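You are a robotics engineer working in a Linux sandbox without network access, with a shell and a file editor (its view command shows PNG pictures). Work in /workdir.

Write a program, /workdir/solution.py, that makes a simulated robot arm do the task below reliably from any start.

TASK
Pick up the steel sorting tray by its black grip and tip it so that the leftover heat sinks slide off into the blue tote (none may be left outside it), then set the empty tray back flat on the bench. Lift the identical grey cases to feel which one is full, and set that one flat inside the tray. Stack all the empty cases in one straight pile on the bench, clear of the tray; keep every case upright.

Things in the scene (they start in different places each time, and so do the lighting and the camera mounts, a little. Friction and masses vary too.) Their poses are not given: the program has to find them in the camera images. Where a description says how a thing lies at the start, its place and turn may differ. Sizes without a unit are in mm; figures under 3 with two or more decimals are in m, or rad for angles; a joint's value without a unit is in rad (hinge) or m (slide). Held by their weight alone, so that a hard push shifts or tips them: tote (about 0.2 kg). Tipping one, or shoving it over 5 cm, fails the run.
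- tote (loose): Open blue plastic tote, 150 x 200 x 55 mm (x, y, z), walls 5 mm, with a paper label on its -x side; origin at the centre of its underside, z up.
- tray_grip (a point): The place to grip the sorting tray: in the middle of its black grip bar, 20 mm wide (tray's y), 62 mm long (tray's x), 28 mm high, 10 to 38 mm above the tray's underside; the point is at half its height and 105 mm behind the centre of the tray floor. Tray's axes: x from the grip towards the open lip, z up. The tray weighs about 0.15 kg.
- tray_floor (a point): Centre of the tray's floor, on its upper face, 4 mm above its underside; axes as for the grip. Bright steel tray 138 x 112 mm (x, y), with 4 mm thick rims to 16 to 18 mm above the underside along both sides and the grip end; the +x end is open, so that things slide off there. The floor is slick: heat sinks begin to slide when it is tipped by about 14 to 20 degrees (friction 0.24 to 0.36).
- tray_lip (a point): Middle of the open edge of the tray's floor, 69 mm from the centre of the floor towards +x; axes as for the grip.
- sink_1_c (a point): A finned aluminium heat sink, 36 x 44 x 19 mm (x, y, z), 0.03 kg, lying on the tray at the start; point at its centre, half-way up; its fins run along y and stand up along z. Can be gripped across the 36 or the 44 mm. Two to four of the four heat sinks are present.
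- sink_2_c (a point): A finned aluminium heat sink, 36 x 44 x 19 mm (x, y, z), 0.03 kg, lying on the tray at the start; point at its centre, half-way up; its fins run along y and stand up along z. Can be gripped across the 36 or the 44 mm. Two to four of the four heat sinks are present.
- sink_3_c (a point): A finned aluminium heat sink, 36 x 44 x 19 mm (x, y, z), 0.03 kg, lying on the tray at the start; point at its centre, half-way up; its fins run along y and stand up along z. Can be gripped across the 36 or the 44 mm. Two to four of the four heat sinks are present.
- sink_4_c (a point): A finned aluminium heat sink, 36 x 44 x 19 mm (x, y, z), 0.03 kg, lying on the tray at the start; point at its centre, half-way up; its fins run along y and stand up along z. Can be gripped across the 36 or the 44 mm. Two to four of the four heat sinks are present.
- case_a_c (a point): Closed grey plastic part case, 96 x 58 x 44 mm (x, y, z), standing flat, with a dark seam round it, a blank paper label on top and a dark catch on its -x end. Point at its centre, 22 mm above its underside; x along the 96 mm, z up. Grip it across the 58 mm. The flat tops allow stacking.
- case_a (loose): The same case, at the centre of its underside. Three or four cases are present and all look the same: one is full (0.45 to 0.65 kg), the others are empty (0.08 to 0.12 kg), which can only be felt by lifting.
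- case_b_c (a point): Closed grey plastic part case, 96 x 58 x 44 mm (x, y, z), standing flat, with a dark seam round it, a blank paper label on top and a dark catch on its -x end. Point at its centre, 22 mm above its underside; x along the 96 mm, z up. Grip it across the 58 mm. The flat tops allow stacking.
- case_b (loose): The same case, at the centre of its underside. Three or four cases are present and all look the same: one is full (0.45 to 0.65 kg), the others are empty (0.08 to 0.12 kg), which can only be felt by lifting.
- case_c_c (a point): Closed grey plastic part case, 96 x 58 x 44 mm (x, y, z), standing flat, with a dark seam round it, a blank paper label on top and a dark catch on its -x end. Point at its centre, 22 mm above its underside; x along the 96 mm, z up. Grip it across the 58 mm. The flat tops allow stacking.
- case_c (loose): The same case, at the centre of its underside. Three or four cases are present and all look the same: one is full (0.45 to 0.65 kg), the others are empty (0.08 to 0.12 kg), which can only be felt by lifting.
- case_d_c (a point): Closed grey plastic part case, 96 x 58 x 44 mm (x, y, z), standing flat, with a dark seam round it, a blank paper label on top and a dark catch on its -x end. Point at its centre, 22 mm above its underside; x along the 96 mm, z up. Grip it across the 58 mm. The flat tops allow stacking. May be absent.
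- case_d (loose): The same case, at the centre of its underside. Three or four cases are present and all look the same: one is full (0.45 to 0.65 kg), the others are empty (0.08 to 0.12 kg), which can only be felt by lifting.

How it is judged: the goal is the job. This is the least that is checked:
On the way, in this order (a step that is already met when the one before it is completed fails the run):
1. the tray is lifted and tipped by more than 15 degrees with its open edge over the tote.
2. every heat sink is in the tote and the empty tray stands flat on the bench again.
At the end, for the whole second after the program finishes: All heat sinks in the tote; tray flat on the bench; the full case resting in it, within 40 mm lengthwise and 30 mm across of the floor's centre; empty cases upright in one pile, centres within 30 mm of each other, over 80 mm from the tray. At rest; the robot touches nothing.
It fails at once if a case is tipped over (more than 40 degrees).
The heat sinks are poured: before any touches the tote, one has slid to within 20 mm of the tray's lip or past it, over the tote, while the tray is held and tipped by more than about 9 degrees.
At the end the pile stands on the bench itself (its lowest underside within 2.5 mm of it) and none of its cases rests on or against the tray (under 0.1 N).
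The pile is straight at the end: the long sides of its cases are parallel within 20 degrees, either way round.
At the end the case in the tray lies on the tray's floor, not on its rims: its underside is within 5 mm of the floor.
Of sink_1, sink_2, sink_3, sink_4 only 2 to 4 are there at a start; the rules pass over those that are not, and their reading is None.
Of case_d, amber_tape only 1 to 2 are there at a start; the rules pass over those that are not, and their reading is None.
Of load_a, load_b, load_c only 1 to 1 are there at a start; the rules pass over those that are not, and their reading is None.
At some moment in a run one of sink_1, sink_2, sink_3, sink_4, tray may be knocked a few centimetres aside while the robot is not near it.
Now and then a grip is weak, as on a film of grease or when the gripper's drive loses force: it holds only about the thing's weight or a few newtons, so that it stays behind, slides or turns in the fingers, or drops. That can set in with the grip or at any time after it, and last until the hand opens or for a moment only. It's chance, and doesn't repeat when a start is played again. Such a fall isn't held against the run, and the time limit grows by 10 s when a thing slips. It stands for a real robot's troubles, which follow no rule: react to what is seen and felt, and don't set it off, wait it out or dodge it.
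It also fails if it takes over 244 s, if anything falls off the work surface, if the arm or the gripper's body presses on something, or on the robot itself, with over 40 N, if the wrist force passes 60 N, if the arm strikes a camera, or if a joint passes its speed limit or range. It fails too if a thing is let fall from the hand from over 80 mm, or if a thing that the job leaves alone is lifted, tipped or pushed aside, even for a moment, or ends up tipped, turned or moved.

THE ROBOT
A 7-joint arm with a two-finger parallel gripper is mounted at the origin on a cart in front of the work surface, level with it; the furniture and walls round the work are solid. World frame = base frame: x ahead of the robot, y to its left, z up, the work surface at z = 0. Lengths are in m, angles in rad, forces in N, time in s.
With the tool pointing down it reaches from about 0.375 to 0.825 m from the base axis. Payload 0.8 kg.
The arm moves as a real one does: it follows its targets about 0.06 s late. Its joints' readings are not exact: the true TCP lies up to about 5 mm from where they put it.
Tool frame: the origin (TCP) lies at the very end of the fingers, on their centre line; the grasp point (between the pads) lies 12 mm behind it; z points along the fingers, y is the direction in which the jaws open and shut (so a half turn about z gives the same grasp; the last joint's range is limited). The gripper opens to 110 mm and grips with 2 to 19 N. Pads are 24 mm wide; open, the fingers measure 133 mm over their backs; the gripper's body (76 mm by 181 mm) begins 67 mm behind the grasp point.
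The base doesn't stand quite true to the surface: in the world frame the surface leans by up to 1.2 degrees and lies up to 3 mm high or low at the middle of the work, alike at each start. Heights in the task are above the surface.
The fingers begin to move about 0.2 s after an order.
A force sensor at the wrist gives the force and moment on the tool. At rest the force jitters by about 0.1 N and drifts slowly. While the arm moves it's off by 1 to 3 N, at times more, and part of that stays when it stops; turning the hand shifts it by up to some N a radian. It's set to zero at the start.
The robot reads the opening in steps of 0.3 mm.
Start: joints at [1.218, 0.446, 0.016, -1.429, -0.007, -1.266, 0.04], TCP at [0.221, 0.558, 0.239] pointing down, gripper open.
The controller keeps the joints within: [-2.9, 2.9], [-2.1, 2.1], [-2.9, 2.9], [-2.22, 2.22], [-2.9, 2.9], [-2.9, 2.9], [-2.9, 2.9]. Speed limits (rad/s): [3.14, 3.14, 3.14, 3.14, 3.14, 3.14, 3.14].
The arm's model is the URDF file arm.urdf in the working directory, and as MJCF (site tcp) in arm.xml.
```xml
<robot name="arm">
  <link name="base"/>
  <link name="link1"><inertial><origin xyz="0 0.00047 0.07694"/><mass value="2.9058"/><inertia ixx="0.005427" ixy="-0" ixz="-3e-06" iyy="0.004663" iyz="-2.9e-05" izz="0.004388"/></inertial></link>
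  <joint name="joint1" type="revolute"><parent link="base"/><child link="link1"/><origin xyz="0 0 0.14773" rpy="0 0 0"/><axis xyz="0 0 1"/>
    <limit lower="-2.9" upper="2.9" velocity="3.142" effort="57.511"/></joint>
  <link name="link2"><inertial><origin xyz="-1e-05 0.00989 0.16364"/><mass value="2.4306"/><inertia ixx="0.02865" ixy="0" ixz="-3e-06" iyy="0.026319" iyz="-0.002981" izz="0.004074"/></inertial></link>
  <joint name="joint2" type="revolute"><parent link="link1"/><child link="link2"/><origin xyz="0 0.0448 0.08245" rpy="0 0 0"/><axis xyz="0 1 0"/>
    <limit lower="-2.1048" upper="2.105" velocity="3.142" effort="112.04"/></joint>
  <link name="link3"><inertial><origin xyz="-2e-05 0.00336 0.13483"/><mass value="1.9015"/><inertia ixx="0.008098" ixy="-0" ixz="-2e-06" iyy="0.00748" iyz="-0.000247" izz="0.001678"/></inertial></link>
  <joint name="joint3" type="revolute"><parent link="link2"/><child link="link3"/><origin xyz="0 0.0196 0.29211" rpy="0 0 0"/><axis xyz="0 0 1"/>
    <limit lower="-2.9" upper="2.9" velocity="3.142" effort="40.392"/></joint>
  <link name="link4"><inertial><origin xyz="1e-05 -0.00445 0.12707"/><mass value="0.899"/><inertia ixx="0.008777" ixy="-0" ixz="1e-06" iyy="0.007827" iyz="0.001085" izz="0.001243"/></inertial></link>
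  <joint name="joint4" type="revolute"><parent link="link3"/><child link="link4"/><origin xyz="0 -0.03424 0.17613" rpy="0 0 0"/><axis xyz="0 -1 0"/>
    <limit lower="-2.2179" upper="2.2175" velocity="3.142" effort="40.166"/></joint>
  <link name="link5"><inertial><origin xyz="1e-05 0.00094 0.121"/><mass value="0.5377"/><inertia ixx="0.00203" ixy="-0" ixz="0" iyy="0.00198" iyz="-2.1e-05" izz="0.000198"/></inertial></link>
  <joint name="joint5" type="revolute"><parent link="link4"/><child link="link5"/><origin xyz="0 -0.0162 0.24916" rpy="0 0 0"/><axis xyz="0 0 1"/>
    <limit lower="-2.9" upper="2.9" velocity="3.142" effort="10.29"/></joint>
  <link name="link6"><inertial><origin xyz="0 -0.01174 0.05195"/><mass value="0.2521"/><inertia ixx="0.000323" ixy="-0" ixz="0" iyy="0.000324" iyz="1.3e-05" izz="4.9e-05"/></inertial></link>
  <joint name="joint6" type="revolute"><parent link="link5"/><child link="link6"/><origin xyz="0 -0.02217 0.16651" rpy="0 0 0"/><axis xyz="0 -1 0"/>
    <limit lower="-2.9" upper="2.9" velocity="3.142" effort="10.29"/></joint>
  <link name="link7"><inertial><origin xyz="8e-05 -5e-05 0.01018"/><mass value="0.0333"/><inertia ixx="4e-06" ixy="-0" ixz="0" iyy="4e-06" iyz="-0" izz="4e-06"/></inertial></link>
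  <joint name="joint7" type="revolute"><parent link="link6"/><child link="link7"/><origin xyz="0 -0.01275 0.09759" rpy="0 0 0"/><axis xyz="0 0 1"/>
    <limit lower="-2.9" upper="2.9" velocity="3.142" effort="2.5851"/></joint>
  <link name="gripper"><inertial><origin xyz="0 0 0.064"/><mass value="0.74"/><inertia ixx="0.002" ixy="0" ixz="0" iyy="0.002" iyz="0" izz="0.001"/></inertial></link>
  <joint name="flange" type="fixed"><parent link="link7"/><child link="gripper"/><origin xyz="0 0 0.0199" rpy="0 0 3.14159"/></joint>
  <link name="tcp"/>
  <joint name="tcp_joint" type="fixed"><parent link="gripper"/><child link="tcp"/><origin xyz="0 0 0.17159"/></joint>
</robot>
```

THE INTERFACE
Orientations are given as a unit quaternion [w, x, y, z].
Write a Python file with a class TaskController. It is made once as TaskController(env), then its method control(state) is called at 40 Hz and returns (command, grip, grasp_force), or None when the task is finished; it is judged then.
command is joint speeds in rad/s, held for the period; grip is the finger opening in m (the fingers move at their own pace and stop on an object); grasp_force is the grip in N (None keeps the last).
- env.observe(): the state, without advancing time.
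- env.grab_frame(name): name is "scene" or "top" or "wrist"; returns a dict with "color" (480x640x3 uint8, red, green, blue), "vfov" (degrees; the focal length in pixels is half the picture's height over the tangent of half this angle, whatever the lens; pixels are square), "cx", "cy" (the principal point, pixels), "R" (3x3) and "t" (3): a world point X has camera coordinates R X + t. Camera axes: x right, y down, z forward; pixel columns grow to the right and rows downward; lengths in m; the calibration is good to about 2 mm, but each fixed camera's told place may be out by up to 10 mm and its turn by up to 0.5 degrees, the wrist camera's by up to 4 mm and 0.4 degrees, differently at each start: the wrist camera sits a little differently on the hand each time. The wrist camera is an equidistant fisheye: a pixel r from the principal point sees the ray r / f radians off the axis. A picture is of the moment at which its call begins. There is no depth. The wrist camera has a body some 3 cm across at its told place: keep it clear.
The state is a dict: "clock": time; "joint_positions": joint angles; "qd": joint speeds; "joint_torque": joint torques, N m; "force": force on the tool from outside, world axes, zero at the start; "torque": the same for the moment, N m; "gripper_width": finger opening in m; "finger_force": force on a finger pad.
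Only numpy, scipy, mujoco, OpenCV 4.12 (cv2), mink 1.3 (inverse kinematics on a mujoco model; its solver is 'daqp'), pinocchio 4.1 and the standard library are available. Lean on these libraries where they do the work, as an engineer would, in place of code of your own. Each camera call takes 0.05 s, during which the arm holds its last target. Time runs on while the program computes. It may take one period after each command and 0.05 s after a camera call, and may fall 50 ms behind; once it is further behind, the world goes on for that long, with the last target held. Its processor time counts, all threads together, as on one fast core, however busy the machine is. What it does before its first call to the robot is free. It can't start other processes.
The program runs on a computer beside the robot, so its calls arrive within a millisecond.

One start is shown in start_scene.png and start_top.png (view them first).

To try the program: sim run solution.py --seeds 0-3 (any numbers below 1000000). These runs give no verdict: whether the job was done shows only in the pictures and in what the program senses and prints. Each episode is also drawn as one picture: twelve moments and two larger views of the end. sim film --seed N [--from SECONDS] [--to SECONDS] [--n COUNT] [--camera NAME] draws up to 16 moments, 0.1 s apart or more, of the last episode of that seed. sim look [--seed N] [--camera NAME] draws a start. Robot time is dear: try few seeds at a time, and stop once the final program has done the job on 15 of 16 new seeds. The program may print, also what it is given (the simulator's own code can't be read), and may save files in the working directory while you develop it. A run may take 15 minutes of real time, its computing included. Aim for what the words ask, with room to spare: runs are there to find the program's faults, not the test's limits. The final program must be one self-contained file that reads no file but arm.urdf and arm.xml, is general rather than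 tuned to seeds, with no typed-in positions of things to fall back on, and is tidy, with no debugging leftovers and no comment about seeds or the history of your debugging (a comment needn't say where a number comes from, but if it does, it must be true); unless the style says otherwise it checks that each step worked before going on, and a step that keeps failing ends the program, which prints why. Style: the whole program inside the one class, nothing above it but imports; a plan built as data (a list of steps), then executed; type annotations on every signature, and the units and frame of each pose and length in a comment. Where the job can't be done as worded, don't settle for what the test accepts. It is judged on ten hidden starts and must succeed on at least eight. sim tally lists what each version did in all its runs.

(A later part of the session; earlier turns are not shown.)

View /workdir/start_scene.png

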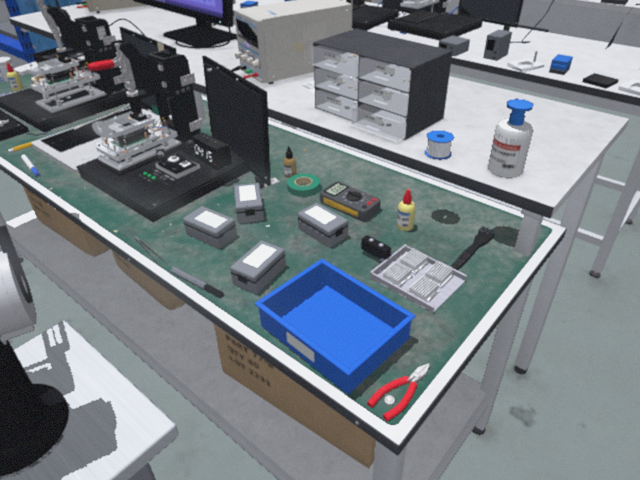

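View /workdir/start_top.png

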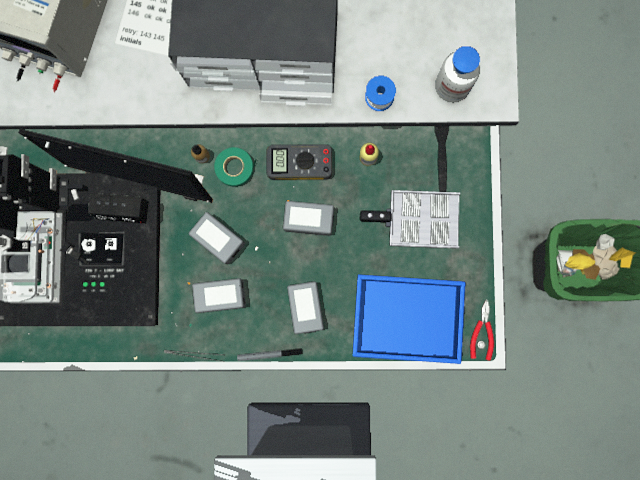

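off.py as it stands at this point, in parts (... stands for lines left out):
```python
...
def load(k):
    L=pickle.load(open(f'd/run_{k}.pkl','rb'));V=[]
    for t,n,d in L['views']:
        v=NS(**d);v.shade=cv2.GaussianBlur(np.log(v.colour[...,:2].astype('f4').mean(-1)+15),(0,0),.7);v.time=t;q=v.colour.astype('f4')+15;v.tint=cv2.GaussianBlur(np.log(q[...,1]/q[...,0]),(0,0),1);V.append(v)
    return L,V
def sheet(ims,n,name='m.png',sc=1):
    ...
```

View /workdir/pics/film_7_2.png

```bash
cd /workdir; ls -la d; cat > t.py <<'E'
from off import *
L,V=load(554151);S=L['st'];last=-9
for i in range(12,len(S)):
    s,q=S[i]
    if s['clock']<45 and np.all(q==S[i-9][1]) and s['clock']>last+1: last=s['clock'];print(round(last,2),s['joint_positions']-q,(c._hand(s['joint_positions'])-c._hand(q))[:3,3])
E
python t.py
```

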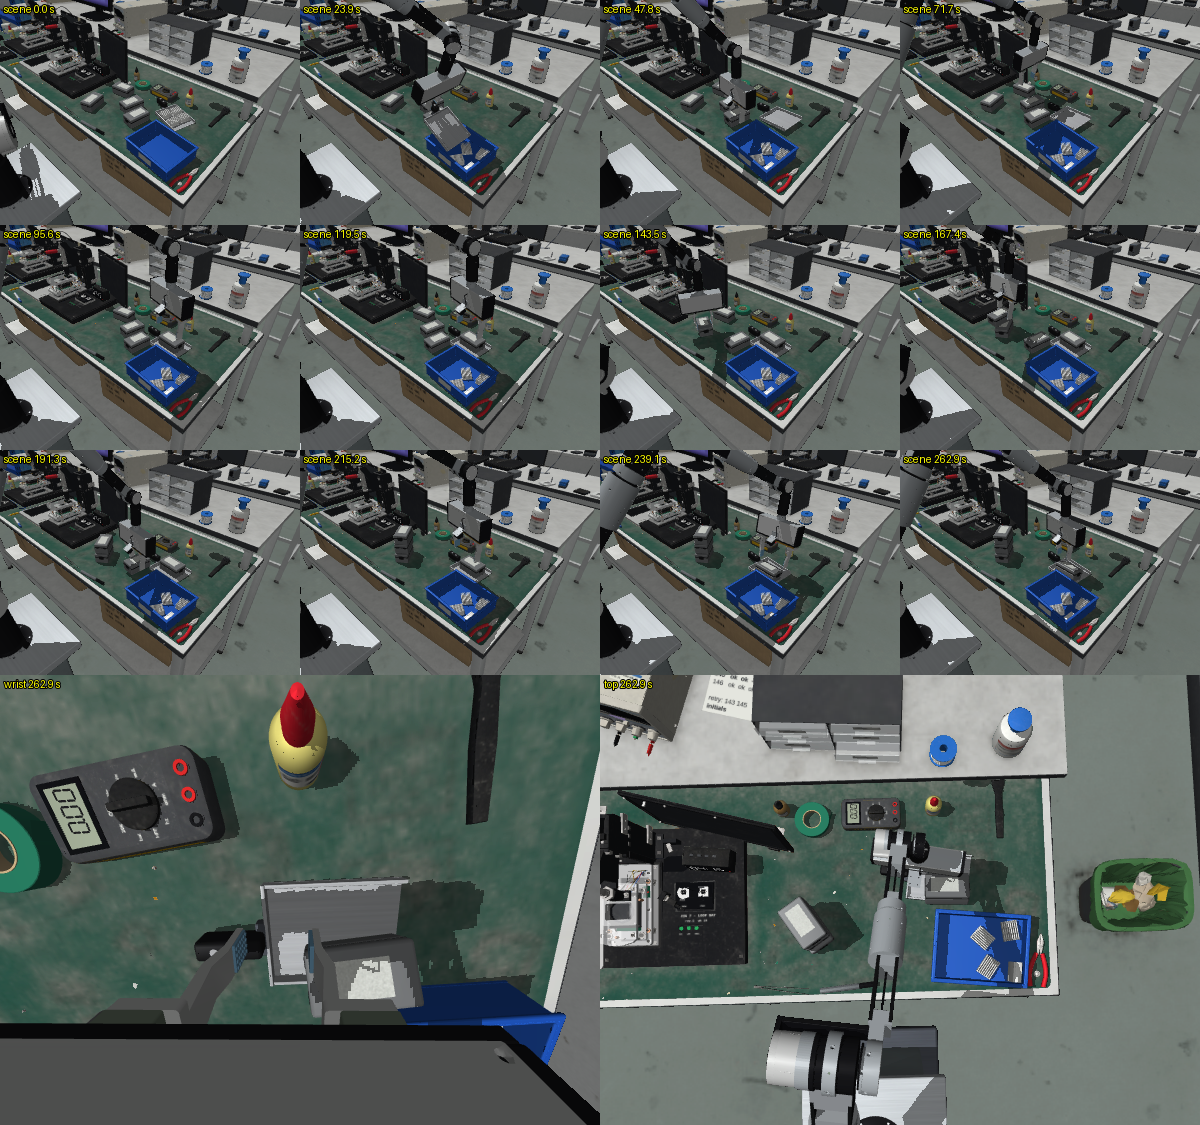

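```text
total 182416
drwxr-xr-x 2 agent agent     4096 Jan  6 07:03 .
drwxr-xr-x 4 agent agent     4096 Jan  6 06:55 ..
-rw-r--r-- 1 agent agent    29876 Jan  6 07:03 log_503179.txt
-rw-r--r-- 1 agent agent    11207 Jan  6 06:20 log_554151.txt
-rw-r--r-- 1 agent agent     6517 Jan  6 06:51 log_581139.txt
-rw-r--r-- 1 agent agent 25355460 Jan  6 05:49 probe_554151.pkl
-rw-r--r-- 1 agent agent 67108864 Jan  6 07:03 run_503179.pkl
-rw-r--r-- 1 agent agent 50276308 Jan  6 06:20 run_554151.pkl
-rw-r--r-- 1 agent agent 38449129 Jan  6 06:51 run_581139.pkl
-rw-r--r-- 1 agent agent  2766241 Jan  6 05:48 start_554151.pkl
-rw-r--r-- 1 agent agent  2766241 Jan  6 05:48 start_581139.pkl
2.89 [ 0.0017  0.0013 -0.0026 -0.0026  0.001   0.0006 -0.0005] [-0.0003 -0.0008 -0.0019]
4.62 [-0.0022 -0.0034  0.0005  0.     -0.0009  0.0001  0.0005] [ 0.     -0.0014  0.0021]
6.27 [-0.0003 -0.0015  0.0004 -0.0005  0.0007  0.0003 -0.0001] [-0.0001  0.0003  0.0007]
7.87 [-0.0004 -0.0005  0.0019  0.0001 -0.0011 -0.0004 -0.0002] [0.     0.0005 0.0003]
9.24 [ 0.0024  0.0029 -0.004   0.0064  0.0011  0.0006 -0.001 ] [0.0028 0.     0.0009]
10.62 [-0.0003 -0.0004 -0.     -0.0001  0.     -0.0006 -0.0002] [-0.0002 -0.0002  0.0002]
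13.45 [-0.001  -0.0006  0.0007  0.0038 -0.0006 -0.0002  0.0003] [ 0.0019 -0.0006  0.0017]
15.12 [ 0.0006 -0.002  -0.0014  0.0002  0.0007 -0.0002 -0.0012] [ 0.0001 -0.0003  0.0013]
18.67 [-0.      0.0002 -0.      0.0005 -0.0002  0.0002 -0.    ] [ 0.0003 -0.0001  0.    ]
20.19 [-0.0001 -0.0012  0.0001 -0.0008 -0.0004  0.0001  0.0002] [-0.0002 -0.0001  0.0005]
24.28 [ 0.0005 -0.001   0.0006  0.0008 -0.0003  0.0002 -0.    ] [0.0008 0.0004 0.0007]
27.03 [-0.0008 -0.0003 -0.0013  0.0014  0.     -0.0001 -0.0002] [ 0.0004 -0.0013  0.0005]
28.16 [ 0.0002 -0.001   0.0027  0.0015 -0.0002 -0.     -0.0007] [0.001  0.0008 0.0009]
29.63 [-0.002  -0.0043  0.0001  0.0049  0.0012 -0.0007 -0.0001] [ 0.0032 -0.0006  0.0034]
33.78 [-0.     -0.0002 -0.0001  0.0018  0.0002  0.     -0.0005] [ 0.001  -0.0002  0.0007]
34.79 [ 0.0002  0.0003 -0.0004  0.0001 -0.0002  0.0002  0.0001] [-0.     -0.0002 -0.0001]
36.19 [-0.     -0.0005 -0.0001  0.0012 -0.0004 -0.0001  0.0002] [ 0.0007 -0.0002  0.0007]
39.52 [-0.0007 -0.0012  0.0004  0.0017 -0.0002 -0.0002 -0.0001] [ 0.0009 -0.0004  0.0013]
41.19 [ 0.0006 -0.002  -0.0015  0.0006  0.0006 -0.0001 -0.0012] [ 0.0003 -0.0004  0.0015]
42.22 [ 0.     -0.0006 -0.0002  0.0005 -0.0002  0.0002 -0.0001] [ 0.0003 -0.0002  0.0005]
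```

```bash
cd /workdir; python - <<'E'
from ed import *
B('''    def _edge_model''','''    def _fit(''','''    def _edge_model(self, kind: str) -> tuple[np.ndarray, np.ndarray, np.ndarray]:
        """Points on the edges seen from above (thing frame, m), unit vectors to their dark side,
        and for each whether the other side may be the dark one instead."""
        def outline(box: Sequence[float], heights: Sequence[float | None], sign: float,
                    either: bool = False) -> list[tuple[float, ...]]:
            x0, x1, y0, y1 = box[:4]
            xs, ys = (np.linspace(a + 0.004, b - 0.004, round((b - a) / 0.008))
                      for a, b in ((x0, x1), (y0, y1)))
            sides = (([x0], ys, -1, 0), ([x1], ys, 1, 0), (xs, [y0], 0, -1), (xs, [y1], 0, 1))
            return [(x, y, z, sign * nx, sign * ny, 0.0, either)
                    for (at_x, at_y, nx, ny), z in zip(sides, heights) if z is not None
                    for x, y in product(at_x, at_y)]

        if kind == "case":  # It is brighter than the mat, but darker than the tray.
            lid = (-0.047, 0.047, -0.028, 0.028)
            rows = (outline(self.LABEL, [self.CASE_HEIGHT] * 4, 1)
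                    + outline(lid, [self.CASE_HEIGHT - 0.001] * 4, 1, either=True))
        else:
            floor, grip = self.BOXES["tray"]
            rows = (outline(floor, (0.018, self.TRAY_FLOOR, 0.016, 0.016), 1)
                    + outline(grip, (None, None, 0.036, 0.036), -1))
            ring = [(np.cos(angle), np.sin(angle)) for angle in np.arange(6) * np.pi / 3]
            rows += [(x + 0.0043 * nx, 0.0043 * ny, 0.0385, nx, ny, 0.0, False)
                     for x, (nx, ny) in product(self.RIVETS, ring)]
        table = np.array(rows)
        return table[:, :3], table[:, 3:6], table[:, 6] > 0

''')
R('''        points, normals = self.edges[kind]
        chosen''','''        points, normals, _ = self.edges[kind]
        chosen''')
R('''        points, normals = self.edges[kind]
        centre''','''        points, normals, either = self.edges[kind]
        centre''')
R('''        points, normals = self.edges[kind]
        across''','''        points, normals, either = self.edges[kind]
        across''')
R('''            contrast = np.clip(bright - dark, -0.2, 0.2) +''','''            fall = np.where(np.tile(either, 2), np.abs(bright - dark), bright - dark)
            contrast = np.clip(fall, -0.2, 0.2) +''')
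R('''                valid = (fall.max''','''                fall[either] = np.abs(fall[either]) * (1 - 150 * np.abs(across))
                valid = (fall.max''')
R('''        if kind == "case":  # The same label also fits a case that points the other way.''','''        if kind == "case" and pivot is None:  # Its label also fits a case that points the other way.''')
R("turning about `pivot` (thing frame, m).","turning a held thing about `pivot` (thing frame, m).")
R('''            contrast = np.clip(fall, -0.2, 0.2) + np.minimum(np.abs(inner - outer), 0.15)
            return -(contrast * (np.minimum(bright, dark) > 0)).mean(axis=(0, 2))''','''            contrast = np.clip(fall, -0.2, 0.2) + np.minimum(np.abs(inner - outer), 0.15)
            weight = np.where(np.tile(either, 2), 0.35, 1.0) * (np.minimum(bright, dark) > 0)
            return -(contrast * weight).mean(axis=(0, 2))''')
B('''        fits = [self._fit(kind, expected, [view], self.DOUBT_HELD''','''        self._require(support > 0.35''','''        doubts = (self.DOUBT_HELD, self.DOUBT_SLIPPED * 0.5, self.DOUBT_SLIPPED)
        pose, support = self._best_fit(kind, list(product([expected], doubts)), [view], 0.56, pivot)
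''')
R('''    def _fit(self''','''    def _best_fit(self, kind: str, searches: list[tuple[np.ndarray, np.ndarray]],
                  views: list[SimpleNamespace], enough: float,
                  pivot: np.ndarray | None = None) -> tuple[np.ndarray, float]:
        """Tries (guess, doubt) pairs, likeliest first, until `enough` of the edges are found."""
        best, best_support = searches[0][0], 0.0
        for guess, doubt in searches:
            pose, support = self._fit(kind, guess, views, doubt, pivot)
            if support > best_support + 0.03:
                best, best_support = pose, support
            if best_support > enough:
                break
        return best, best_support

    def _fit(self''')
B('''            best, best_support = max((self._fit(thing.kind''','''    def _align_wrist''','''            pose, support = self._best_fit(thing.kind, searches, views, 0.96)
            if support > 0.82 and thing is not self.mislaid:
                thing.pose = pose
                return views
        searches += [(start, self.DOUBT_KNOCKED + self.DOUBT_FLAT / 2) for start, _ in searches]
        searches += [(self._raised(guess, 0.02) @ self._pose(pitch=pitch), self.DOUBT_FALLEN * scale)
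                     for scale, pitch in product((0.6, 1.0), (0.0, -0.45, 0.45))]
        if support < 0.78:
            pose, support = self._best_fit(thing.kind, searches, views, 0.78)
        if support < 0.5 and thing.kind == "case":
            self.mislaid = thing
        self._require(support >= 0.5, f"the {thing.kind} is not where it was expected")
        thing.pose = pose
        return views

''')
B('''        views = [self._view("wrist")]
        before''','''        self.tray.pose = pose
        return self._apart''','''        view, before = self._view("wrist"), self.tray.pose
        if self.held is not None:  # Its edges must not be taken for the tray's.
            load = self.Thing(self.held.kind, self._hand() @ self.in_hand)
            view.shade[self._silhouettes(view, [load], 0.002)] = -100.0
        searches = [(before, self.DOUBT_KNOCKED * scale) for scale in (0.15, 0.6, 1.0)]
        pose, support = self._best_fit("tray", searches, [view], 0.8)
        self._require(support > (0.2 if self.held else 0.6), "the tray is not where it was left")
''')
R('''self._move(self._raised(self._hand(), -depth)''','''self._move(self._raised(self._hand(self.joints), -depth)''')
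R('''self._move(self._raised(self._hand(), 0.045), self.CARRY)''','''self._move(self._raised(self._hand(self.joints), 0.045), self.FAST)''')
R('''        start, end = self._coords(self._hand()), self._coords(goal)
        start[3], end[3] = self._heading(self._hand()), self._heading(goal)
''','''        start, end = self._span(goal)
''')
R('''        origin = self._hand(self.joints)
        start, end = self._coords(origin), self._coords(goal)
        start[3], end[3] = self._heading(origin), self._heading(goal)
''','''        start, end = self._span(goal)
''')
R('''        start, end = self._coords(self._hand()), self._coords(hand)
        start[3], end[3] = self._heading(self._hand()), self._heading(hand)
''','')
R("np.linspace(start, end, 10)","np.linspace(*self._span(hand), 10)")
B('''    def _heading''','''    # ----------''','''    def _span(self, goal: np.ndarray) -> np.ndarray:
        """Coords of the hand now and at `goal` (world, m), with yaws that the last joint can join."""
        poses = (self._hand(self.joints), goal)
        ends = np.array([self._coords(pose) for pose in poses])
        ends[:, 3] = np.arctan2(ends[:, 1], ends[:, 0]) + [self._twist(pose) for pose in poses]
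        return ends

''')
R("GLANCE = 0.03 ","GLANCE = 0.035 ")
R('''self._bench_mask(top) | self._silhouettes(top, things, 0.012)''','''(self._bench_mask(top) | self._silhouettes(top, [self.tote], 0.002)
                           | self._silhouettes(top, [self.tray, *cases], 0.012))''')
B('''        if not any(case.full for case in self.cases):
            seen''','''        if self.mislaid is not None''','''        searches = [(self.tray.pose, self.DOUBT_KNOCKED * scale) for scale in (0.15, 1.0)]
        pose, support = self._best_fit("tray", searches, [top], 0.8)
        if support < 0.7 or self._displacement(pose, self.tray.pose) > 0.008:
            self.tray.pose = pose if support >= 0.7 else self._spot_tray(top)
            yield from self._locate(self.tray)
''')
s2='''
    @staticmethod
    def _displacement(first: np.ndarray, second: np.ndarray) -> float:
        """Largest horizontal shift (m) between two world poses, within 0.1 m along their x."""
        return float(max(np.linalg.norm((first - second)[:2] @ [x, 0, 0, 1]) for x in (-0.1, 0.1)))
'''
open('solution.py','a').write(s2)
d=open('devtail.py').read()
d=d.replace("            pickle.dump(s.L","""            used={i for f in s.L['fits'] for i in f[2]}|set(range(8))|s.L.get('keep',set())
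            for i,(t,n,v) in enumerate(s.L['views']): v['colour']=cv2.imencode('.png',v['colour'])[1] if (i in used or n!='wrist') else cv2.imencode('.jpg',v['colour'])[1]
            pickle.dump(s.L""")
d=d.replace("r=super()._spot_strays(v);","r=super()._spot_strays(v); s.L.setdefault('keep',set()).add(v.i);")
open('devtail.py','w').write(d)
o=open('off.py').read()
o=o.replace("v=NS(**d);","v=NS(**d);v.colour=v.colour if v.colour.ndim==3 else cv2.imdecode(v.colour,1);")
open('off.py','w').write(o)
E
time ./mk.sh 2-3; for f in $(ls -t d/log_*|head -2); do echo $f; cut -c1-150 $f | grep -v ' hold'; done
```

```text
seed 2: ran (166.47 s, 12.62 s of it while the program computed)
  peaks (forces smoothed over 0.04 s; joint_speed as a share of its limit): {'wrist_N': 14.01, 'joint_speed': 0.7}
  printed:
    key 503179
    [ 10.5 s] found the tray, the tote and 4 cases
    [ 35.8 s] the empty tray was set down flat, but has rocked back on to its grip
    [ 45.5 s] the case weighs 1.4 N: empty
    [ 54.2 s] the case weighs 1.0 N: empty
    [ 61.9 s] 'weigh case 3' failed: the hand met something unexpected
    [ 73.8 s] 'weigh case 3' failed: the hand met something unexpected
    [ 87.3 s] the case weighs 0.9 N: empty
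    [ 98.1 s] the case weighs 5.0 N: full
    [163.3 s] job done
seed 3: ran (107.42 s, 15.88 s of it while the program computed)
  peaks (forces smoothed over 0.04 s; joint_speed as a share of its limit): {'wrist_N': 9.11, 'joint_speed': 0.7}
  printed:
    key 653619
    [ 10.5 s] found the tray, the tote and 4 cases
    [ 36.8 s] the empty tray was set down flat, but has rocked back on to its grip
    [ 47.9 s] the case weighs 5.5 N: full
    [102.7 s] job done
seed 2 drawn, picture: /workdir/pics/film_9_2.png
seed 3 drawn, picture: /workdir/pics/film_9_3.png
2 run
d/log_503179.txt
  10.5 fit 0 case [5] [ 0.5026 -0.0544 -0.0052 -0.1658  0.0082 -0.0126] sup 1.00 d [-0.0085 -0.0085 -0.0052  0.0087  0.0082 -0.0126] 0.11s
  10.5 fit 1 case [6] [ 0.5001 -0.0499 -0.0052 -0.169   0.0086  0.0087] sup 0.97 d [-0.0118 -0.0045 -0.0052  0.0056  0.0086  0.0087] 0.10s
  10.5 fit 2 case [7] [ 0.5028 -0.0464 -0.0071 -0.1658  0.0067 -0.0084] sup 1.00 d [-0.0097 -0.0006 -0.0071  0.0088  0.0067 -0.0084] 0.10s
  10.5 fit 3 case [5, 6, 7] [ 0.5035 -0.0504 -0.0058 -0.1663  0.0157 -0.0073] sup 0.99 d [ 0.0034  0.     -0.0006  0.0026  0.0071 -0.016 ] 0.17s
  10.5 fit 4 case [1] [ 0.5041 -0.0394 -0.0051 -0.1776  0.0048  0.0054] sup 0.98 d [-0.0012  0.0109  0.0008 -0.0114 -0.0107  0.0128] 0.08s
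  10.5 shift {'top': array([-0.0032, -0.0092, -0.0053]), 'scene': array([0., 0., 0.]), 'wrist': array([0.0004, 0.0038, 0.0012])}
  10.5 ## found the tray, the tote and 4 cases
  13.1 fit 5 tray [8] [ 0.6242 -0.1587 -0.0073 -1.876  -0.0203 -0.0264] sup 0.98 d [-0.0018  0.0001 -0.0015  0.0439 -0.0203 -0.0264] 0.14s
  13.1 fins 1.0
  13.1 pick tray [-0.101  0.     0.011 -0.     0.    -0.   ] 0.036000000000000004 cost 7.6
  18.1 fit 6 tray [9] [ 0.6245 -0.1597  0.0112 -1.8796 -0.0106 -0.0146] sup 0.60 d [ 0.0008  0.0001 -0.0004 -0.0029  0.0097  0.01  ] 0.10s
  21.2 fit 7 tray [16] [ 0.4371 -0.1744  0.0712 -1.6709 -0.0558 -0.002 ] sup 0.66 d [-0.0002  0.      0.0005 -0.0003 -0.0053 -0.0046] 0.12s
  22.0 fit 8 tray [18] [ 0.4325 -0.1778  0.0602 -1.674   0.2058 -0.0037] sup 0.66 d [-0.0002  0.     -0.0001  0.0003  0.0027 -0.0007] 0.14s
  24.5 fit 9 tray [20] [ 0.4381 -0.1633  0.0768 -1.669   0.595  -0.0064] sup 0.66 d [-0.0006 -0.     -0.0035  0.0012  0.0357 -0.0091] 0.11s
  25.7 fit 10 tray [21] [ 0.4395 -0.1523  0.1052 -1.667   0.6236  0.0042] sup 0.54 d [-0.0002  0.0001 -0.0003  0.0011  0.0047  0.0003] 0.14s
  25.7 fit 11 tray [21] [ 0.4395 -0.1523  0.1052 -1.6677  0.6226  0.0053] sup 0.54 d [-0.0001  0.0001 -0.0003  0.0005  0.0037  0.0018] 0.19s
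  25.7 fit 12 tray [21] [ 0.4395 -0.1522  0.1051 -1.6672  0.6236  0.0049] sup 0.54 d [-0.0002  0.0001 -0.0003  0.0009  0.0047  0.0012] 0.23s
  27.6 strays 25 []
  30.7 fit 13 tray [32] [ 0.6233 -0.1912  0.0127 -1.6709 -0.0214 -0.019 ] sup 0.61 d [ 0.0007 -0.0001 -0.0002 -0.002  -0.0066  0.0111] 0.15s
  32.8 release tray [ 0.6256 -0.1908 -0.007  -1.6697 -0.0136 -0.0247] [-1.5694  0.5134  3.8896]
  35.8 fit 14 tray [33] [ 0.6262 -0.1895  0.0047 -1.6716 -0.0926 -0.0409] sup 0.83 d [-0.0012  0.0001  0.0117 -0.0043 -0.078  -0.0109] 0.22s
  35.8 fit 15 tray [33] [ 0.6262 -0.189   0.004  -1.6664 -0.1646 -0.0273] sup 0.97 d [-0.0008  0.0001  0.0003 -0.0012  0.0079  0.0028] 0.15s
  35.8 fins 0.1
  35.8 ## the empty tray was set down flat, but has rocked back on to its grip
  38.5 fit 16 tray [34] [ 0.625  -0.1913  0.0048 -1.6716 -0.165  -0.0254] sup 0.98 d [ 0.0026 -0.001   0.0004 -0.0051 -0.0003  0.001 ] 0.09s
  38.5 strays 34 []
  41.0 fit 17 case [35] [ 0.5029 -0.0501 -0.0063 -0.1631  0.0348 -0.0115] sup 0.95 d [-0.0006  0.0002 -0.0005  0.0035  0.0058  0.0049] 0.10s
  41.0 pick case [-0.0001  0.0001  0.014   0.     -0.0058 -0.0049] 0.07400000000000001 cost 2.6
  45.5 fit 18 case [36] [ 0.5044 -0.051   0.0151 -0.1605  0.025  -0.024 ] sup 0.77 d [ 0.0008 -0.      0.0024  0.0034 -0.0076 -0.0123] 0.08s
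  45.5 ## the case weighs 1.4 N: empty
  45.5 fit 19 case [37] [ 0.505  -0.0513  0.0157 -0.1615  0.0193 -0.0264] sup 0.73 d [ 0.0006 -0.0002  0.0006 -0.0011 -0.0057 -0.0024] 0.08s
  47.3 release case [ 0.5039 -0.0502 -0.0031 -0.1631  0.0271 -0.0156] [-1.8591  0.4318  7.9993]
  49.8 fit 20 case [38] [ 0.5557  0.0308 -0.0072  2.9367 -0.0207 -0.0011] sup 0.98 d [ 0.0004 -0.0012 -0.0014 -0.03    0.0076 -0.0187] 0.10s
  49.8 pick case [-0.0001 -0.0003  0.014   3.1415  0.0076 -0.0187] 0.07400000000000001 cost 1.6
  54.2 fit 21 case [39] [ 0.5568  0.0305  0.0136  2.9412 -0.0257  0.0244] sup 0.73 d [-0.0003  0.0001  0.0018  0.0044 -0.0071  0.0258] 0.08s
  54.2 ## the case weighs 1.0 N: empty
  54.2 fit 22 case [40] [ 0.5582  0.0299  0.0151  2.9342 -0.0069  0.0194] sup 0.71 d [-0.0015  0.0003  0.0015 -0.0075  0.0186 -0.0052] 0.07s
  56.0 release case [ 0.5578  0.0311 -0.0034  2.9365 -0.0247  0.0156] [-0.7499 -0.1374  2.675 ]
  58.9 fit 23 case [41] [ 0.6197  0.152  -0.0093 -1.4486 -0.0117  0.031 ] sup 1.00 d [ 0.0002  0.0013 -0.0035  0.0345 -0.0042  0.0635] 0.10s
  58.9 pick case [ 0.0001 -0.0172  0.0166 -1.573   0.4365 -0.0046] 0.11 cost 7.9
  61.9 ## 'weigh case 3' failed: the hand met something unexpected
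  65.8 fit 24 tray [42] [ 0.6246 -0.1826  0.0031 -1.6523 -0.1642 -0.0296] sup 0.06 d [-0.0063 -0.0023  0.      0.0139 -0.      0.    ] 0.09s
  65.8 fit 25 tray [42] [ 0.5953 -0.1564  0.0073 -1.6919 -0.1673 -0.0064] sup 0.99 d [-0.0286 -0.0341  0.0071 -0.0252 -0.0021  0.0167] 0.13s
  68.4 fit 26 tray [43] [ 0.5965 -0.1547  0.0052 -1.6879 -0.0933 -0.0371] sup 0.84 d [-0.0018  0.0011  0.0116  0.0062 -0.0782 -0.0073] 0.23s
  68.4 fit 27 tray [43] [ 0.5963 -0.1542  0.0045 -1.6826 -0.1611 -0.0299] sup 0.96 d [-0.0014  0.0008  0.0004  0.0094  0.0119  0.0017] 0.14s
  68.4 strays 42 []
  70.7 fit 28 case [44] [ 0.619   0.1521 -0.0095 -1.4474 -0.0071  0.0161] sup 1.00 d [-0.0002 -0.0007 -0.0002  0.0013  0.0005  0.0486] 0.11s
  70.7 pick case [-0.     -0.0175  0.0163 -1.5706  0.4514  0.0005] 0.11 cost 7.9
  73.8 ## 'weigh case 3' failed: the hand met something unexpected
  77.7 fit 29 tray [45] [ 0.5951 -0.1563  0.0051 -1.6879 -0.1615 -0.0295] sup 0.99 d [ 0.0023 -0.0009  0.0002 -0.0053 -0.0002 -0.0004] 0.06s
  77.7 strays 45 []
  80.8 fit 30 case [46] [ 0.62    0.1522 -0.0092 -1.4484 -0.0078  0.0398] sup 1.00 d [ 0.0001  0.001   0.0004 -0.001  -0.0002  0.0722] 0.09s
  80.8 pick case [ 0.     -0.0171  0.0167 -1.5709  0.4278 -0.0003] 0.11 cost 7.9
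  87.3 fit 31 case [47] [ 0.6207  0.1549  0.0101 -1.4232  0.0022 -0.0213] sup 0.84 d [-0.003   0.0003  0.0002  0.0256  0.0103 -0.0627] 0.08s
  87.3 ## the case weighs 0.9 N: empty
  87.3 fit 32 case [48] [ 0.6204  0.1546  0.0103 -1.4248  0.0007 -0.0295] sup 0.82 d [ 0.0003 -0.0003  0.0002 -0.0016 -0.0015 -0.0082] 0.06s
  89.3 release case [ 0.6206  0.1524 -0.0089 -1.449  -0.0077 -0.0314] [-1.8391 -0.4038  5.355 ]
  93.8 fit 33 case [49] [ 0.4519  0.1772 -0.0062 -2.8856 -0.0169  0.0017] sup 1.00 d [ 0.0022  0.002  -0.0005 -0.0058  0.0163 -0.0015] 0.09s
  93.8 pick case [-0.0032 -0.      0.0143 -3.1412 -0.2337 -0.0015] 0.08600000000000001 cost -0.5
  98.1 fit 34 case [50] [ 0.4514  0.1768  0.0147 -2.8854 -0.0341  0.019 ] sup 0.89 d [ 0.0012  0.0002  0.0019  0.0004 -0.0193  0.0174] 0.05s
  98.1 ## the case weighs 5.0 N: full
 103.0 fit 35 tray [62] [ 0.5961 -0.1548  0.0047 -1.6809 -0.162  -0.0302] sup 0.31 d [ 0.0007 -0.0002  0.0001  0.0017 -0.0009  0.0001] 0.10s
 103.0 fit 36 tray [62] [ 0.596  -0.1549  0.0048 -1.6807 -0.1659 -0.0331] sup 0.31 d [ 0.0007 -0.0002  0.0002  0.0017 -0.0049 -0.0029] 0.14s
 103.0 fit 37 tray [62] [ 0.596  -0.1549  0.0048 -1.6805 -0.1662 -0.0364] sup 0.31 d [ 0.0007 -0.0002  0.0001  0.0019 -0.0052 -0.0061] 0.16s
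 103.0 fit 38 case [63] [ 0.5949 -0.1587  0.0507  1.4583  0.0479  0.0376] sup 0.55 d [-0.0028  0.0017  0.0029  0.0024  0.0331  0.0089] 0.06s
 103.0 fit 39 case [63] [ 0.596  -0.1589  0.0507  1.4453  0.0649  0.0247] sup 0.55 d [-0.0029  0.0006  0.0029 -0.0111  0.0497 -0.0038] 0.08s
 103.0 fit 40 case [63] [ 0.5951 -0.1589  0.0506  1.4566  0.0627  0.0351] sup 0.56 d [-0.003   0.0015  0.0028  0.0003  0.0478  0.0065] 0.12s
 106.1 release case [ 0.5967 -0.1566  0.0016  1.4568  0.0134  0.0277] [-1.3771  1.919   3.5106]
 109.1 fit 41 case [65] [ 0.6    -0.143  -0.0004 -1.6866 -0.0264 -0.0367] sup 0.79 d [ 0.0139 -0.0018 -0.0017  3.1394 -0.0114 -0.007 ] 0.10s
 110.0 fit 42 case [65, 66] [ 0.5984 -0.156  -0.001   1.4581  0.0495  0.0346] sup 0.89 d [ 0.0008 -0.0017 -0.0025  0.0001  0.0345  0.0048] 0.14s
 110.0 fit 43 tray [67] [ 0.5957 -0.1546 -0.0065 -1.6847 -0.0158 -0.0303] sup 1.00 d [-0.0004 -0.0001 -0.      0.0005 -0.0009 -0.0006] 0.09s
 111.6 fit 44 case [68] [ 0.5564  0.0321 -0.0069  2.9409 -0.0133  0.0097] sup 1.00 d [ 0.0015 -0.0007 -0.0035  0.0042  0.015  -0.0077] 0.08s
 111.6 pick case [-0.0002 -0.0001  0.014   3.1415  0.015  -0.0077] 0.07400000000000001 cost 0.1
 116.2 fit 45 case [69] [ 0.5576  0.0315  0.014   2.947  -0.0222  0.0266] sup 0.73 d [-0.0006  0.0003  0.0019  0.0062 -0.0109  0.0172] 0.08s
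 118.2 fit 46 case [74] [ 0.4852  0.1374  0.013  -2.5472 -0.0254 -0.0166] sup 0.77 d [ 0.0017 -0.0007 -0.0013 -0.0066  0.005  -0.0091] 0.06s
 120.0 release case [ 0.4878  0.1372 -0.0048 -2.5423 -0.0293 -0.0069] [-0.5648 -0.1209  0.7054]
 122.4 fit 47 case [75] [ 0.4891  0.1368 -0.0061 -2.5428 -0.0208  0.0028] sup 1.00 d [-0.0009  0.0011 -0.0013 -0.0004  0.0115  0.0109] 0.09s
 124.0 fit 48 case [76] [ 0.6234  0.1505 -0.0093 -1.449  -0.021   0.0295] sup 1.00 d [ 0.0022  0.0026 -0.0003 -0.0005 -0.0134  0.062 ] 0.10s
 124.0 pick case [ 0.0002 -0.0173  0.0166 -1.5779  0.438  -0.0148] 0.11 cost 7.9
 130.6 fit 49 case [77] [ 0.6232  0.1522  0.0114 -1.4432 -0.0015 -0.0387] sup 0.84 d [-0.002  -0.0001  0.002   0.0056  0.0195 -0.0693] 0.07s
 135.6 fit 50 case [89] [ 0.4904  0.1372  0.0587  0.6026  0.0341 -0.0087] sup 0.73 d [ 0.0009 -0.0005  0.0002  0.0026  0.0029 -0.0161] 0.07s
 137.3 release case [0.49   0.137  0.0408 0.599  0.0304 0.0067] [0.8327 1.0187 3.9219]
 140.9 fit 51 case [90] [ 0.4904  0.1371  0.0374  0.5979  0.0125 -0.0177] sup 1.00 d [ 0.0005 -0.0002 -0.0034 -0.0009 -0.0198 -0.0258] 0.10s
 142.5 fit 52 case [91] [ 0.5023 -0.0498 -0.0057 -0.1648  0.0349 -0.0128] sup 0.95 d [-0.0016  0.0002 -0.0026 -0.0015  0.006   0.0037] 0.08s
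 142.5 pick case [-0.0001  0.0001  0.014   0.     -0.006  -0.0037] 0.08600000000000001 cost -1.1
 146.8 fit 53 case [92] [ 0.5042 -0.0501  0.0155 -0.163   0.0216 -0.0159] sup 0.68 d [ 0.0012  0.      0.0022  0.0017 -0.0112 -0.0034] 0.06s
 149.9 fit 54 case [100] [ 0.4903  0.137   0.1008  0.6016  0.02   -0.0115] sup 0.74 d [-0.0009 -0.0004 -0.0011  0.0016 -0.011  -0.0192] 0.06s
 151.8 release case [0.4933 0.1374 0.0834 0.5976 0.0267 0.0056] [-1.1278 -0.5022  3.9521]
 154.2 fit 55 case [101] [0.4934 0.1379 0.0807 0.5941 0.0248 0.0099] sup 1.00 d [ 0.0005  0.0003 -0.0027 -0.0035 -0.0075  0.0019] 0.08s
 156.8 fit 56 tray [102] [ 0.595  -0.1569 -0.0065 -1.688  -0.015  -0.031 ] sup 0.98 d [ 0.0024 -0.0004 -0.0001 -0.0032  0.0009 -0.0007] 0.06s
 156.8 strays 102 []
 158.1 fit 57 tray [104] [ 0.5949 -0.1569 -0.0063 -1.6885 -0.015  -0.0301] sup 0.98 d [ 0.0024 -0.0004  0.0001 -0.0037  0.0009  0.0002] 0.06s
 161.3 fit 58 case [105] [ 0.5974 -0.1548 -0.0031  1.458   0.0266  0.0575] sup 0.81 d [ 0.0011  0.0011 -0.0021  0.0006  0.0117  0.0277] 0.09s
 162.2 fit 59 case [105, 106] [ 0.5986 -0.1568  0.0006  1.4567  0.0527  0.036 ] sup 0.88 d [-0.0008 -0.0002  0.0016 -0.0015  0.0377  0.0062] 0.13s
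 162.2 strays 104 []
 163.3 fit 60 case [107] [ 0.597  -0.1554 -0.0024  1.4615  0.0426  0.0679] sup 0.82 d [ 0.0012  0.0016 -0.003   0.0051  0.0277  0.0381] 0.10s
 163.3 fit 61 tray [108] [ 0.5958 -0.1547 -0.0065 -1.6849 -0.0157 -0.0307] sup 0.92 d [ 0.0002  0.0002 -0.0001 -0.0001 -0.0007 -0.0009] 0.08s
 163.3 ## job done
d/log_653619.txt
  10.5 fit 0 case [5] [ 0.4918 -0.0175 -0.002   0.2871  0.0158  0.0083] sup 0.85 d [-0.0011  0.0081 -0.002   0.0253  0.0158  0.0083] 0.10s
  10.5 fit 1 case [6] [ 0.4934 -0.0161 -0.0014  0.2811 -0.0053 -0.0025] sup 0.90 d [ 0.0007  0.009  -0.0014  0.0193 -0.0053 -0.0025] 0.10s
  10.5 fit 2 case [7] [ 0.4938 -0.0177 -0.0004  0.2795  0.0179 -0.0231] sup 0.76 d [ 0.0008  0.0074 -0.0004  0.0177  0.0179 -0.0231] 0.10s
  10.5 fit 3 case [5, 6, 7] [ 0.4933 -0.0173 -0.0015  0.2836  0.01   -0.004 ] sup 0.84 d [-0.0004 -0.0011 -0.0001  0.0025  0.0152 -0.0015] 0.18s
  10.5 fit 4 case [1] [ 0.4912 -0.0172 -0.0007  0.2809  0.0057  0.0103] sup 0.98 d [-0.002   0.0007  0.0008 -0.0027 -0.0043  0.0144] 0.08s
  10.5 shift {'top': array([ 0.0077, -0.0019, -0.0014]), 'scene': array([0., 0., 0.]), 'wrist': array([-0.0009,  0.0006,  0.0002])}
  10.5 ## found the tray, the tote and 4 cases
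  13.1 fit 5 tray [8] [ 0.6203 -0.154  -0.0054 -1.8002 -0.0073 -0.0346] sup 0.94 d [-0.0031 -0.0013 -0.0039  0.0324 -0.0073 -0.0346] 0.12s
  13.1 fit 6 tray [8] [ 0.6203 -0.1536 -0.0073 -1.7937 -0.085  -0.0239] sup 0.82 d [-0.0052 -0.0015 -0.016   0.0388  0.0728 -0.0178] 0.19s
  13.1 fins 1.0
  13.1 pick tray [-0.101 -0.     0.011 -0.     0.    -0.   ] 0.048 cost 1.0
  18.2 fit 7 tray [9] [ 0.6207 -0.1541  0.0132 -1.8002 -0.0031 -0.0208] sup 0.66 d [ 0.     -0.0001 -0.0003  0.0002  0.0041  0.0121] 0.11s
  21.4 fit 8 tray [17] [ 0.4249 -0.1789  0.0753 -1.5515 -0.0548  0.0007] sup 0.66 d [ 0.0001 -0.0001  0.0005 -0.0005 -0.0038 -0.0015] 0.13s
  22.3 fit 9 tray [19] [ 0.4215 -0.181   0.066  -1.5518  0.199   0.0048] sup 0.50 d [ 0.0001  0.      0.0001 -0.0004 -0.0043  0.0052] 0.11s
  22.3 fit 10 tray [19] [ 0.4215 -0.181   0.066  -1.5515  0.1979  0.0054] sup 0.50 d [ 0.0001  0.      0.0002 -0.0001 -0.0054  0.0057] 0.13s
  22.3 fit 11 tray [19] [ 0.4215 -0.181   0.066  -1.552   0.1964  0.0056] sup 0.51 d [ 0.0001  0.      0.0001 -0.0006 -0.0069  0.006 ] 0.17s
  25.1 fit 12 tray [22] [ 0.4247 -0.167   0.0816 -1.549   0.5912 -0.0061] sup 0.47 d [-0.0006 -0.     -0.0028  0.0001  0.0324 -0.0078] 0.11s
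  25.1 fit 13 tray [22] [ 0.4247 -0.1669  0.0815 -1.5497  0.5904 -0.0051] sup 0.47 d [-0.0006 -0.     -0.0028 -0.0005  0.0315 -0.0063] 0.19s
  25.1 fit 14 tray [22] [ 0.4247 -0.167   0.0816 -1.5474  0.5898 -0.0082] sup 0.47 d [-0.0006 -0.0001 -0.0028  0.0015  0.031  -0.0107] 0.24s
  26.6 fit 15 tray [23] [ 0.4246 -0.1556  0.1092 -1.5456  0.6241 -0.0005] sup 0.41 d [-0.0001 -0.0001 -0.0004  0.0015  0.0057 -0.0045] 0.11s
  26.6 fit 16 tray [23] [ 0.4259 -0.1377  0.0949 -1.5468  0.6235 -0.0222] sup 0.43 d [-0.0065  0.0014 -0.0225  0.0005  0.0051 -0.0255] 0.15s
  26.6 fit 17 tray [23] [ 0.4246 -0.1555  0.1092 -1.5461  0.625  -0.0004] sup 0.42 d [-0.0002 -0.0002 -0.0006  0.0011  0.0066 -0.0041] 0.19s
  28.5 strays 27 []
  31.7 fit 18 tray [34] [ 0.6059 -0.1725  0.0147 -1.8312 -0.0135 -0.0312] sup 0.67 d [ 0.0001  0.0002 -0.0001  0.0008 -0.0049  0.0033] 0.10s
  33.7 release tray [ 0.6067 -0.1733 -0.0044 -1.8334 -0.0084 -0.0309] [-1.661   0.3115  4.7545]
  36.8 fit 19 tray [35] [ 0.6075 -0.1726  0.0066 -1.8383 -0.0879 -0.0379] sup 0.84 d [-0.0008  0.0002  0.0115 -0.0076 -0.0793 -0.0035] 0.17s
  36.8 fit 20 tray [35] [ 0.6074 -0.172   0.0061 -1.8334 -0.1607 -0.0292] sup 0.91 d [-0.0005 -0.0001  0.0002 -0.0052  0.0058  0.0047] 0.12s
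  36.8 fins 0.03
  36.8 ## the empty tray was set down flat, but has rocked back on to its grip
  39.3 fit 21 tray [36] [ 0.6101 -0.168   0.0053 -1.8475 -0.1611 -0.0269] sup 0.11 d [-0.0046  0.0016  0.     -0.0139 -0.     -0.    ] 0.12s
  39.3 fit 22 tray [36] [ 0.5813 -0.1093  0.0062 -1.9039 -0.1628 -0.005 ] sup 1.00 d [-0.0531 -0.0417  0.0075 -0.0696 -0.0004  0.0129] 0.15s
  42.0 fit 23 tray [37] [ 0.5816 -0.1079  0.007  -1.9043 -0.0896 -0.0403] sup 0.72 d [-0.0014 -0.0002  0.011   0.0021 -0.0787 -0.0066] 0.21s
  42.0 fit 24 tray [37] [ 0.5814 -0.1071  0.0065 -1.8981 -0.1771 -0.0317] sup 0.87 d [-0.0013 -0.0006 -0.0002  0.0052 -0.0083  0.0033] 0.12s
  42.0 strays 36 []
  43.5 fit 25 case [38] [ 0.492  -0.0174 -0.003   0.2874  0.0451 -0.0028] sup 0.97 d [-0.0012  0.0003 -0.0016  0.0034  0.0115 -0.0135] 0.11s
  43.5 pick case [-0.0002 -0.0002  0.014  -0.0002 -0.0115  0.0135] 0.08600000000000001 cost -1.1
  47.9 fit 26 case [39] [ 0.4931 -0.0179  0.0164  0.2882  0.0243  0.0013] sup 0.60 d [ 0.0004 -0.0005  0.0006  0.0007 -0.0191  0.0048] 0.09s
  47.9 ## the case weighs 5.5 N: full
  50.6 fit 27 tray [45] [ 0.5815 -0.1073  0.0066 -1.8967 -0.1759 -0.0326] sup 0.57 d [ 0.0002  0.0001  0.0001  0.0014  0.0011 -0.0007] 0.09s
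  50.6 fit 28 tray [45] [ 0.5814 -0.1074  0.007  -1.8961 -0.1832 -0.0326] sup 0.57 d [ 0.0003  0.0001  0.0004  0.0017 -0.0062 -0.0006] 0.16s
  50.6 fit 29 tray [45] [ 0.5814 -0.1073  0.0068 -1.8968 -0.1791 -0.0326] sup 0.57 d [ 0.0003  0.0001  0.0002  0.0012 -0.0021 -0.0007] 0.14s
  50.6 fit 30 case [46] [ 0.5814 -0.108   0.052   1.228  -0.0031  0.0461] sup 0.63 d [ 0.0014  0.0003  0.0006 -0.0094 -0.0141  0.0149] 0.07s
  53.7 release case [ 0.5815 -0.1098  0.0004  1.2393  0.0113  0.0313] [-2.5315  0.96    5.3667]
  56.7 fit 31 case [48] [ 0.5815 -0.112   0.0034  1.2459  0.0475  0.0244] sup 0.74 d [-0.0022 -0.0006  0.0031  0.0053  0.0369 -0.0093] 0.10s
  57.6 fit 32 case [48, 49] [ 0.5809 -0.1114  0.0041  1.2504  0.027   0.0386] sup 0.63 d [-0.0017  0.0002  0.0037  0.0105  0.0166  0.0049] 0.16s
  57.6 fit 33 case [48, 49] [ 0.5809 -0.1114  0.0041  1.2504  0.027   0.0386] sup 0.63 d [-0.0017  0.0002  0.0037  0.0105  0.0166  0.0049] 0.17s
  57.6 fit 34 case [48, 49] [ 0.581  -0.1114  0.0041  1.2505  0.0274  0.0363] sup 0.63 d [-0.0017  0.0001  0.0037  0.0106  0.0169  0.0025] 0.23s
  57.6 fit 35 case [48, 49] [ 0.5807 -0.1115  0.0042  1.2507  0.0309  0.0437] sup 0.63 d [-0.0017 -0.0003 -0.0162  0.0108  0.0204  0.0099] 0.20s
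  57.6 fit 36 case [48, 49] [ 0.5816 -0.1114  0.003   1.2484  0.0255  0.0107] sup 0.70 d [-0.0087 -0.0012 -0.0151  0.0096  0.4649 -0.0189] 0.23s
  57.6 fit 37 case [48, 49] [ 0.5806 -0.1115  0.0041  1.2513  0.0323  0.0455] sup 0.64 d [ 0.0055 -0.0002 -0.0154  0.0123 -0.4281  0.0064] 0.25s
  57.6 fit 38 case [48, 49] [ 0.5807 -0.1115  0.0042  1.251   0.0318  0.0434] sup 0.65 d [-0.0017 -0.0004 -0.0162  0.011   0.0213  0.0096] 0.24s
  57.6 fit 39 case [48, 49] [ 0.5806 -0.1115  0.0043  1.2515  0.0324  0.0477] sup 0.64 d [-0.0086 -0.0002 -0.0138  0.0128  0.4719  0.0195] 0.23s
  57.6 fit 40 case [48, 49] [ 0.5807 -0.1115  0.0042  1.251   0.0325  0.0427] sup 0.64 d [ 0.0055 -0.0004 -0.0153  0.012  -0.4279  0.0037] 0.24s
  57.6 fit 41 tray [50] [ 0.5804 -0.1075 -0.0042 -1.9013 -0.0097 -0.0332] sup 0.93 d [ 0.0004 -0.0005 -0.0002  0.001   0.0011  0.0005] 0.09s
  61.2 fit 42 case [51] [ 0.4345  0.1768 -0.0041  1.8621 -0.0171  0.0338] sup 0.89 d [-0.0006  0.0014 -0.0026  0.0301 -0.0063  0.0002] 0.11s
  62.4 fit 43 case [52] [ 0.5553  0.176  -0.0053 -1.8862 -0.0053 -0.0233] sup 1.00 d [-0.0007 -0.0006 -0.0037  0.0335  0.005   0.0105] 0.09s
  62.4 pick case [ 0.021   0.0002  0.0145  3.139  -0.245   0.0108] 0.08600000000000001 cost 0.9
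  67.2 fit 44 case [53] [ 0.5574  0.1758  0.0141 -1.8776 -0.0061  0.0028] sup 0.89 d [-0.0001  0.0014  0.0004  0.0083 -0.002   0.0244] 0.06s
  69.3 fit 45 case [58] [ 0.4359  0.1771  0.0608 -1.2794  0.0158 -0.0305] sup 0.87 d [-0.0002  0.0001  0.0001 -0.0006  0.0058  0.0003] 0.07s
  71.1 release case [ 0.4361  0.177   0.0425 -1.2791  0.0108 -0.03  ] [-0.5862 -0.1817  6.4937]
  74.2 fit 46 case [59] [ 0.4345  0.1765  0.0407 -1.2779  0.012  -0.0412] sup 0.90 d [ 0.0001 -0.0016 -0.0019  0.0013  0.0011 -0.0076] 0.10s
  75.9 fit 47 case [60] [ 0.6126  0.0577 -0.0065  0.6272  0.052   0.0278] sup 0.97 d [ 0.0004  0.0058 -0.0051  0.0153  0.0238  0.0065] 0.09s
  75.9 pick case [ 0.0237  0.0001  0.0146  0.0002 -0.0238 -0.0065] 0.08600000000000001 cost 0.2
  80.5 fit 48 case [61] [0.6113 0.0562 0.0128 0.6358 0.058  0.0199] sup 0.58 d [-0.0024 -0.      0.0002  0.0084  0.0078 -0.0072] 0.12s
  85.4 fit 49 case [74] [ 0.4355  0.1769  0.1065 -1.2774  0.0058 -0.0365] sup 0.71 d [ 0.0003 -0.0004  0.0004 -0.0003 -0.0049 -0.0062] 0.05s
  87.3 release case [ 0.436   0.1765  0.0852 -1.2779  0.0105 -0.0303] [-1.9764 -0.9782  8.6132]
  90.4 fit 50 case [75] [ 0.4367  0.1754  0.0845 -1.2817  0.0359 -0.0213] sup 0.92 d [ 0.0013  0.0005 -0.0006 -0.003   0.0251  0.0123] 0.08s
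  93.1 fit 51 tray [76] [ 0.5802 -0.1102 -0.0038 -1.9048 -0.0111 -0.0324] sup 0.99 d [ 0.0026  0.0007  0.0003 -0.0035 -0.0013  0.0007] 0.06s
  93.1 strays 76 []
  94.4 fit 52 tray [78] [ 0.5802 -0.1102 -0.0039 -1.9049 -0.0108 -0.0325] sup 0.99 d [ 0.0026  0.0007  0.0002 -0.0036 -0.001   0.0007] 0.06s
  97.8 fit 53 case [79] [ 0.5816 -0.112   0.0038  1.245   0.0452  0.0261] sup 0.73 d [-0.0006 -0.0001  0.0009 -0.0041  0.0346 -0.0076] 0.10s
  98.7 fit 54 case [79, 80] [ 0.5808 -0.1116  0.0044  1.2514  0.0344  0.0411] sup 0.67 d [-0.0005  0.0008  0.0014  0.0028  0.024   0.0073] 0.16s
  98.7 fit 55 case [79, 80] [ 0.5808 -0.1116  0.0044  1.2514  0.0344  0.0411] sup 0.67 d [-0.0005  0.0008  0.0014  0.0028  0.024   0.0073] 0.16s
  98.7 fit 56 case [79, 80] [ 0.5808 -0.1115  0.0044  1.2514  0.0331  0.0408] sup 0.65 d [-0.0005  0.0008  0.0014  0.0028  0.0227  0.007 ] 0.22s
  98.7 fit 57 case [79, 80] [ 0.5807 -0.1116  0.0045  1.2517  0.0351  0.0437] sup 0.64 d [-0.0004  0.0002 -0.0184  0.003   0.0247  0.0099] 0.18s
  98.7 fit 58 case [79, 80] [ 0.5805 -0.1116  0.0046  1.2526  0.0356  0.0498] sup 0.63 d [-0.0083  0.0004 -0.0164  0.0044  0.4752  0.0179] 0.17s
  98.7 fit 59 case [79, 80] [ 0.5807 -0.1118  0.0047  1.252   0.0378  0.0444] sup 0.62 d [ 0.0075  0.0002 -0.0167  0.0036 -0.4226  0.009 ] 0.23s
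  98.7 fit 60 case [79, 80] [ 0.5806 -0.1116  0.0045  1.2515  0.036   0.0458] sup 0.65 d [-0.0004  0.0003 -0.0185  0.0028  0.0256  0.012 ] 0.29s
  98.7 fit 61 case [79, 80] [ 0.5805 -0.1117  0.0046  1.2524  0.0378  0.0501] sup 0.62 d [-0.0084  0.0004 -0.0163  0.004   0.4774  0.0181] 0.28s
  98.7 fit 62 case [79, 80] [ 0.5807 -0.1117  0.0046  1.2523  0.0369  0.0432] sup 0.63 d [ 0.0076  0.0002 -0.0167  0.0039 -0.4235  0.0077] 0.24s
  98.7 strays 78 []
 101.8 fit 63 case [81] [ 0.5816 -0.1118  0.0035  1.2439  0.0382  0.0244] sup 0.77 d [ 0.0001 -0.0009 -0.0009 -0.0076  0.0276 -0.0093] 0.09s
 102.7 fit 64 case [81, 82] [ 0.5808 -0.1116  0.0047  1.2515  0.0323  0.0413] sup 0.67 d [-0.     -0.      0.0003  0.0001  0.0219  0.0075] 0.16s
 102.7 fit 65 case [81, 82] [ 0.5808 -0.1116  0.0047  1.2515  0.0323  0.0413] sup 0.67 d [-0.     -0.      0.0003  0.0001  0.0219  0.0075] 0.15s
 102.7 fit 66 case [81, 82] [ 0.5808 -0.1116  0.0047  1.2515  0.0324  0.0413] sup 0.67 d [-0.     -0.      0.0003  0.0001  0.022   0.0075] 0.19s
 102.7 fit 67 case [81, 82] [ 0.5805 -0.1116  0.0047  1.2532  0.0355  0.0481] sup 0.66 d [ 0.0001 -0.0004 -0.0197  0.0017  0.0252  0.0142] 0.19s
 102.7 fit 68 case [81, 82] [ 0.5817 -0.1107  0.0024  1.2453  0.0109  0.0063] sup 0.73 d [-0.0083 -0.0013 -0.0203 -0.0059  0.4503 -0.03  ] 0.22s
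 102.7 fit 69 case [81, 82] [ 0.5806 -0.1117  0.0047  1.2515  0.0353  0.0466] sup 0.64 d [ 0.0086 -0.0005 -0.0176  0.     -0.4251  0.0128] 0.21s
 102.7 fit 70 case [81, 82] [ 0.5805 -0.1116  0.0048  1.2528  0.0341  0.0479] sup 0.65 d [ 0.0001 -0.0004 -0.0196  0.0014  0.0237  0.0141] 0.21s
 102.7 fit 71 case [81, 82] [ 0.5806 -0.1116  0.0048  1.2528  0.035   0.0473] sup 0.68 d [-0.0084 -0.0005 -0.0177  0.0015  0.4746  0.0142] 0.20s
 102.7 fit 72 case [81, 82] [ 0.5806 -0.1116  0.0048  1.2523  0.0342  0.045 ] sup 0.65 d [ 0.0087 -0.0005 -0.0176  0.001  -0.4262  0.0108] 0.24s
 102.7 fit 73 tray [83] [ 0.5804 -0.1075 -0.0042 -1.9011 -0.0108 -0.0336] sup 0.94 d [-0.     -0.     -0.0002  0.0002  0.      0.0001] 0.08s
 102.7 ## job done

real	4m12.555s
user	0m0.029s
sys	0m0.015s
```

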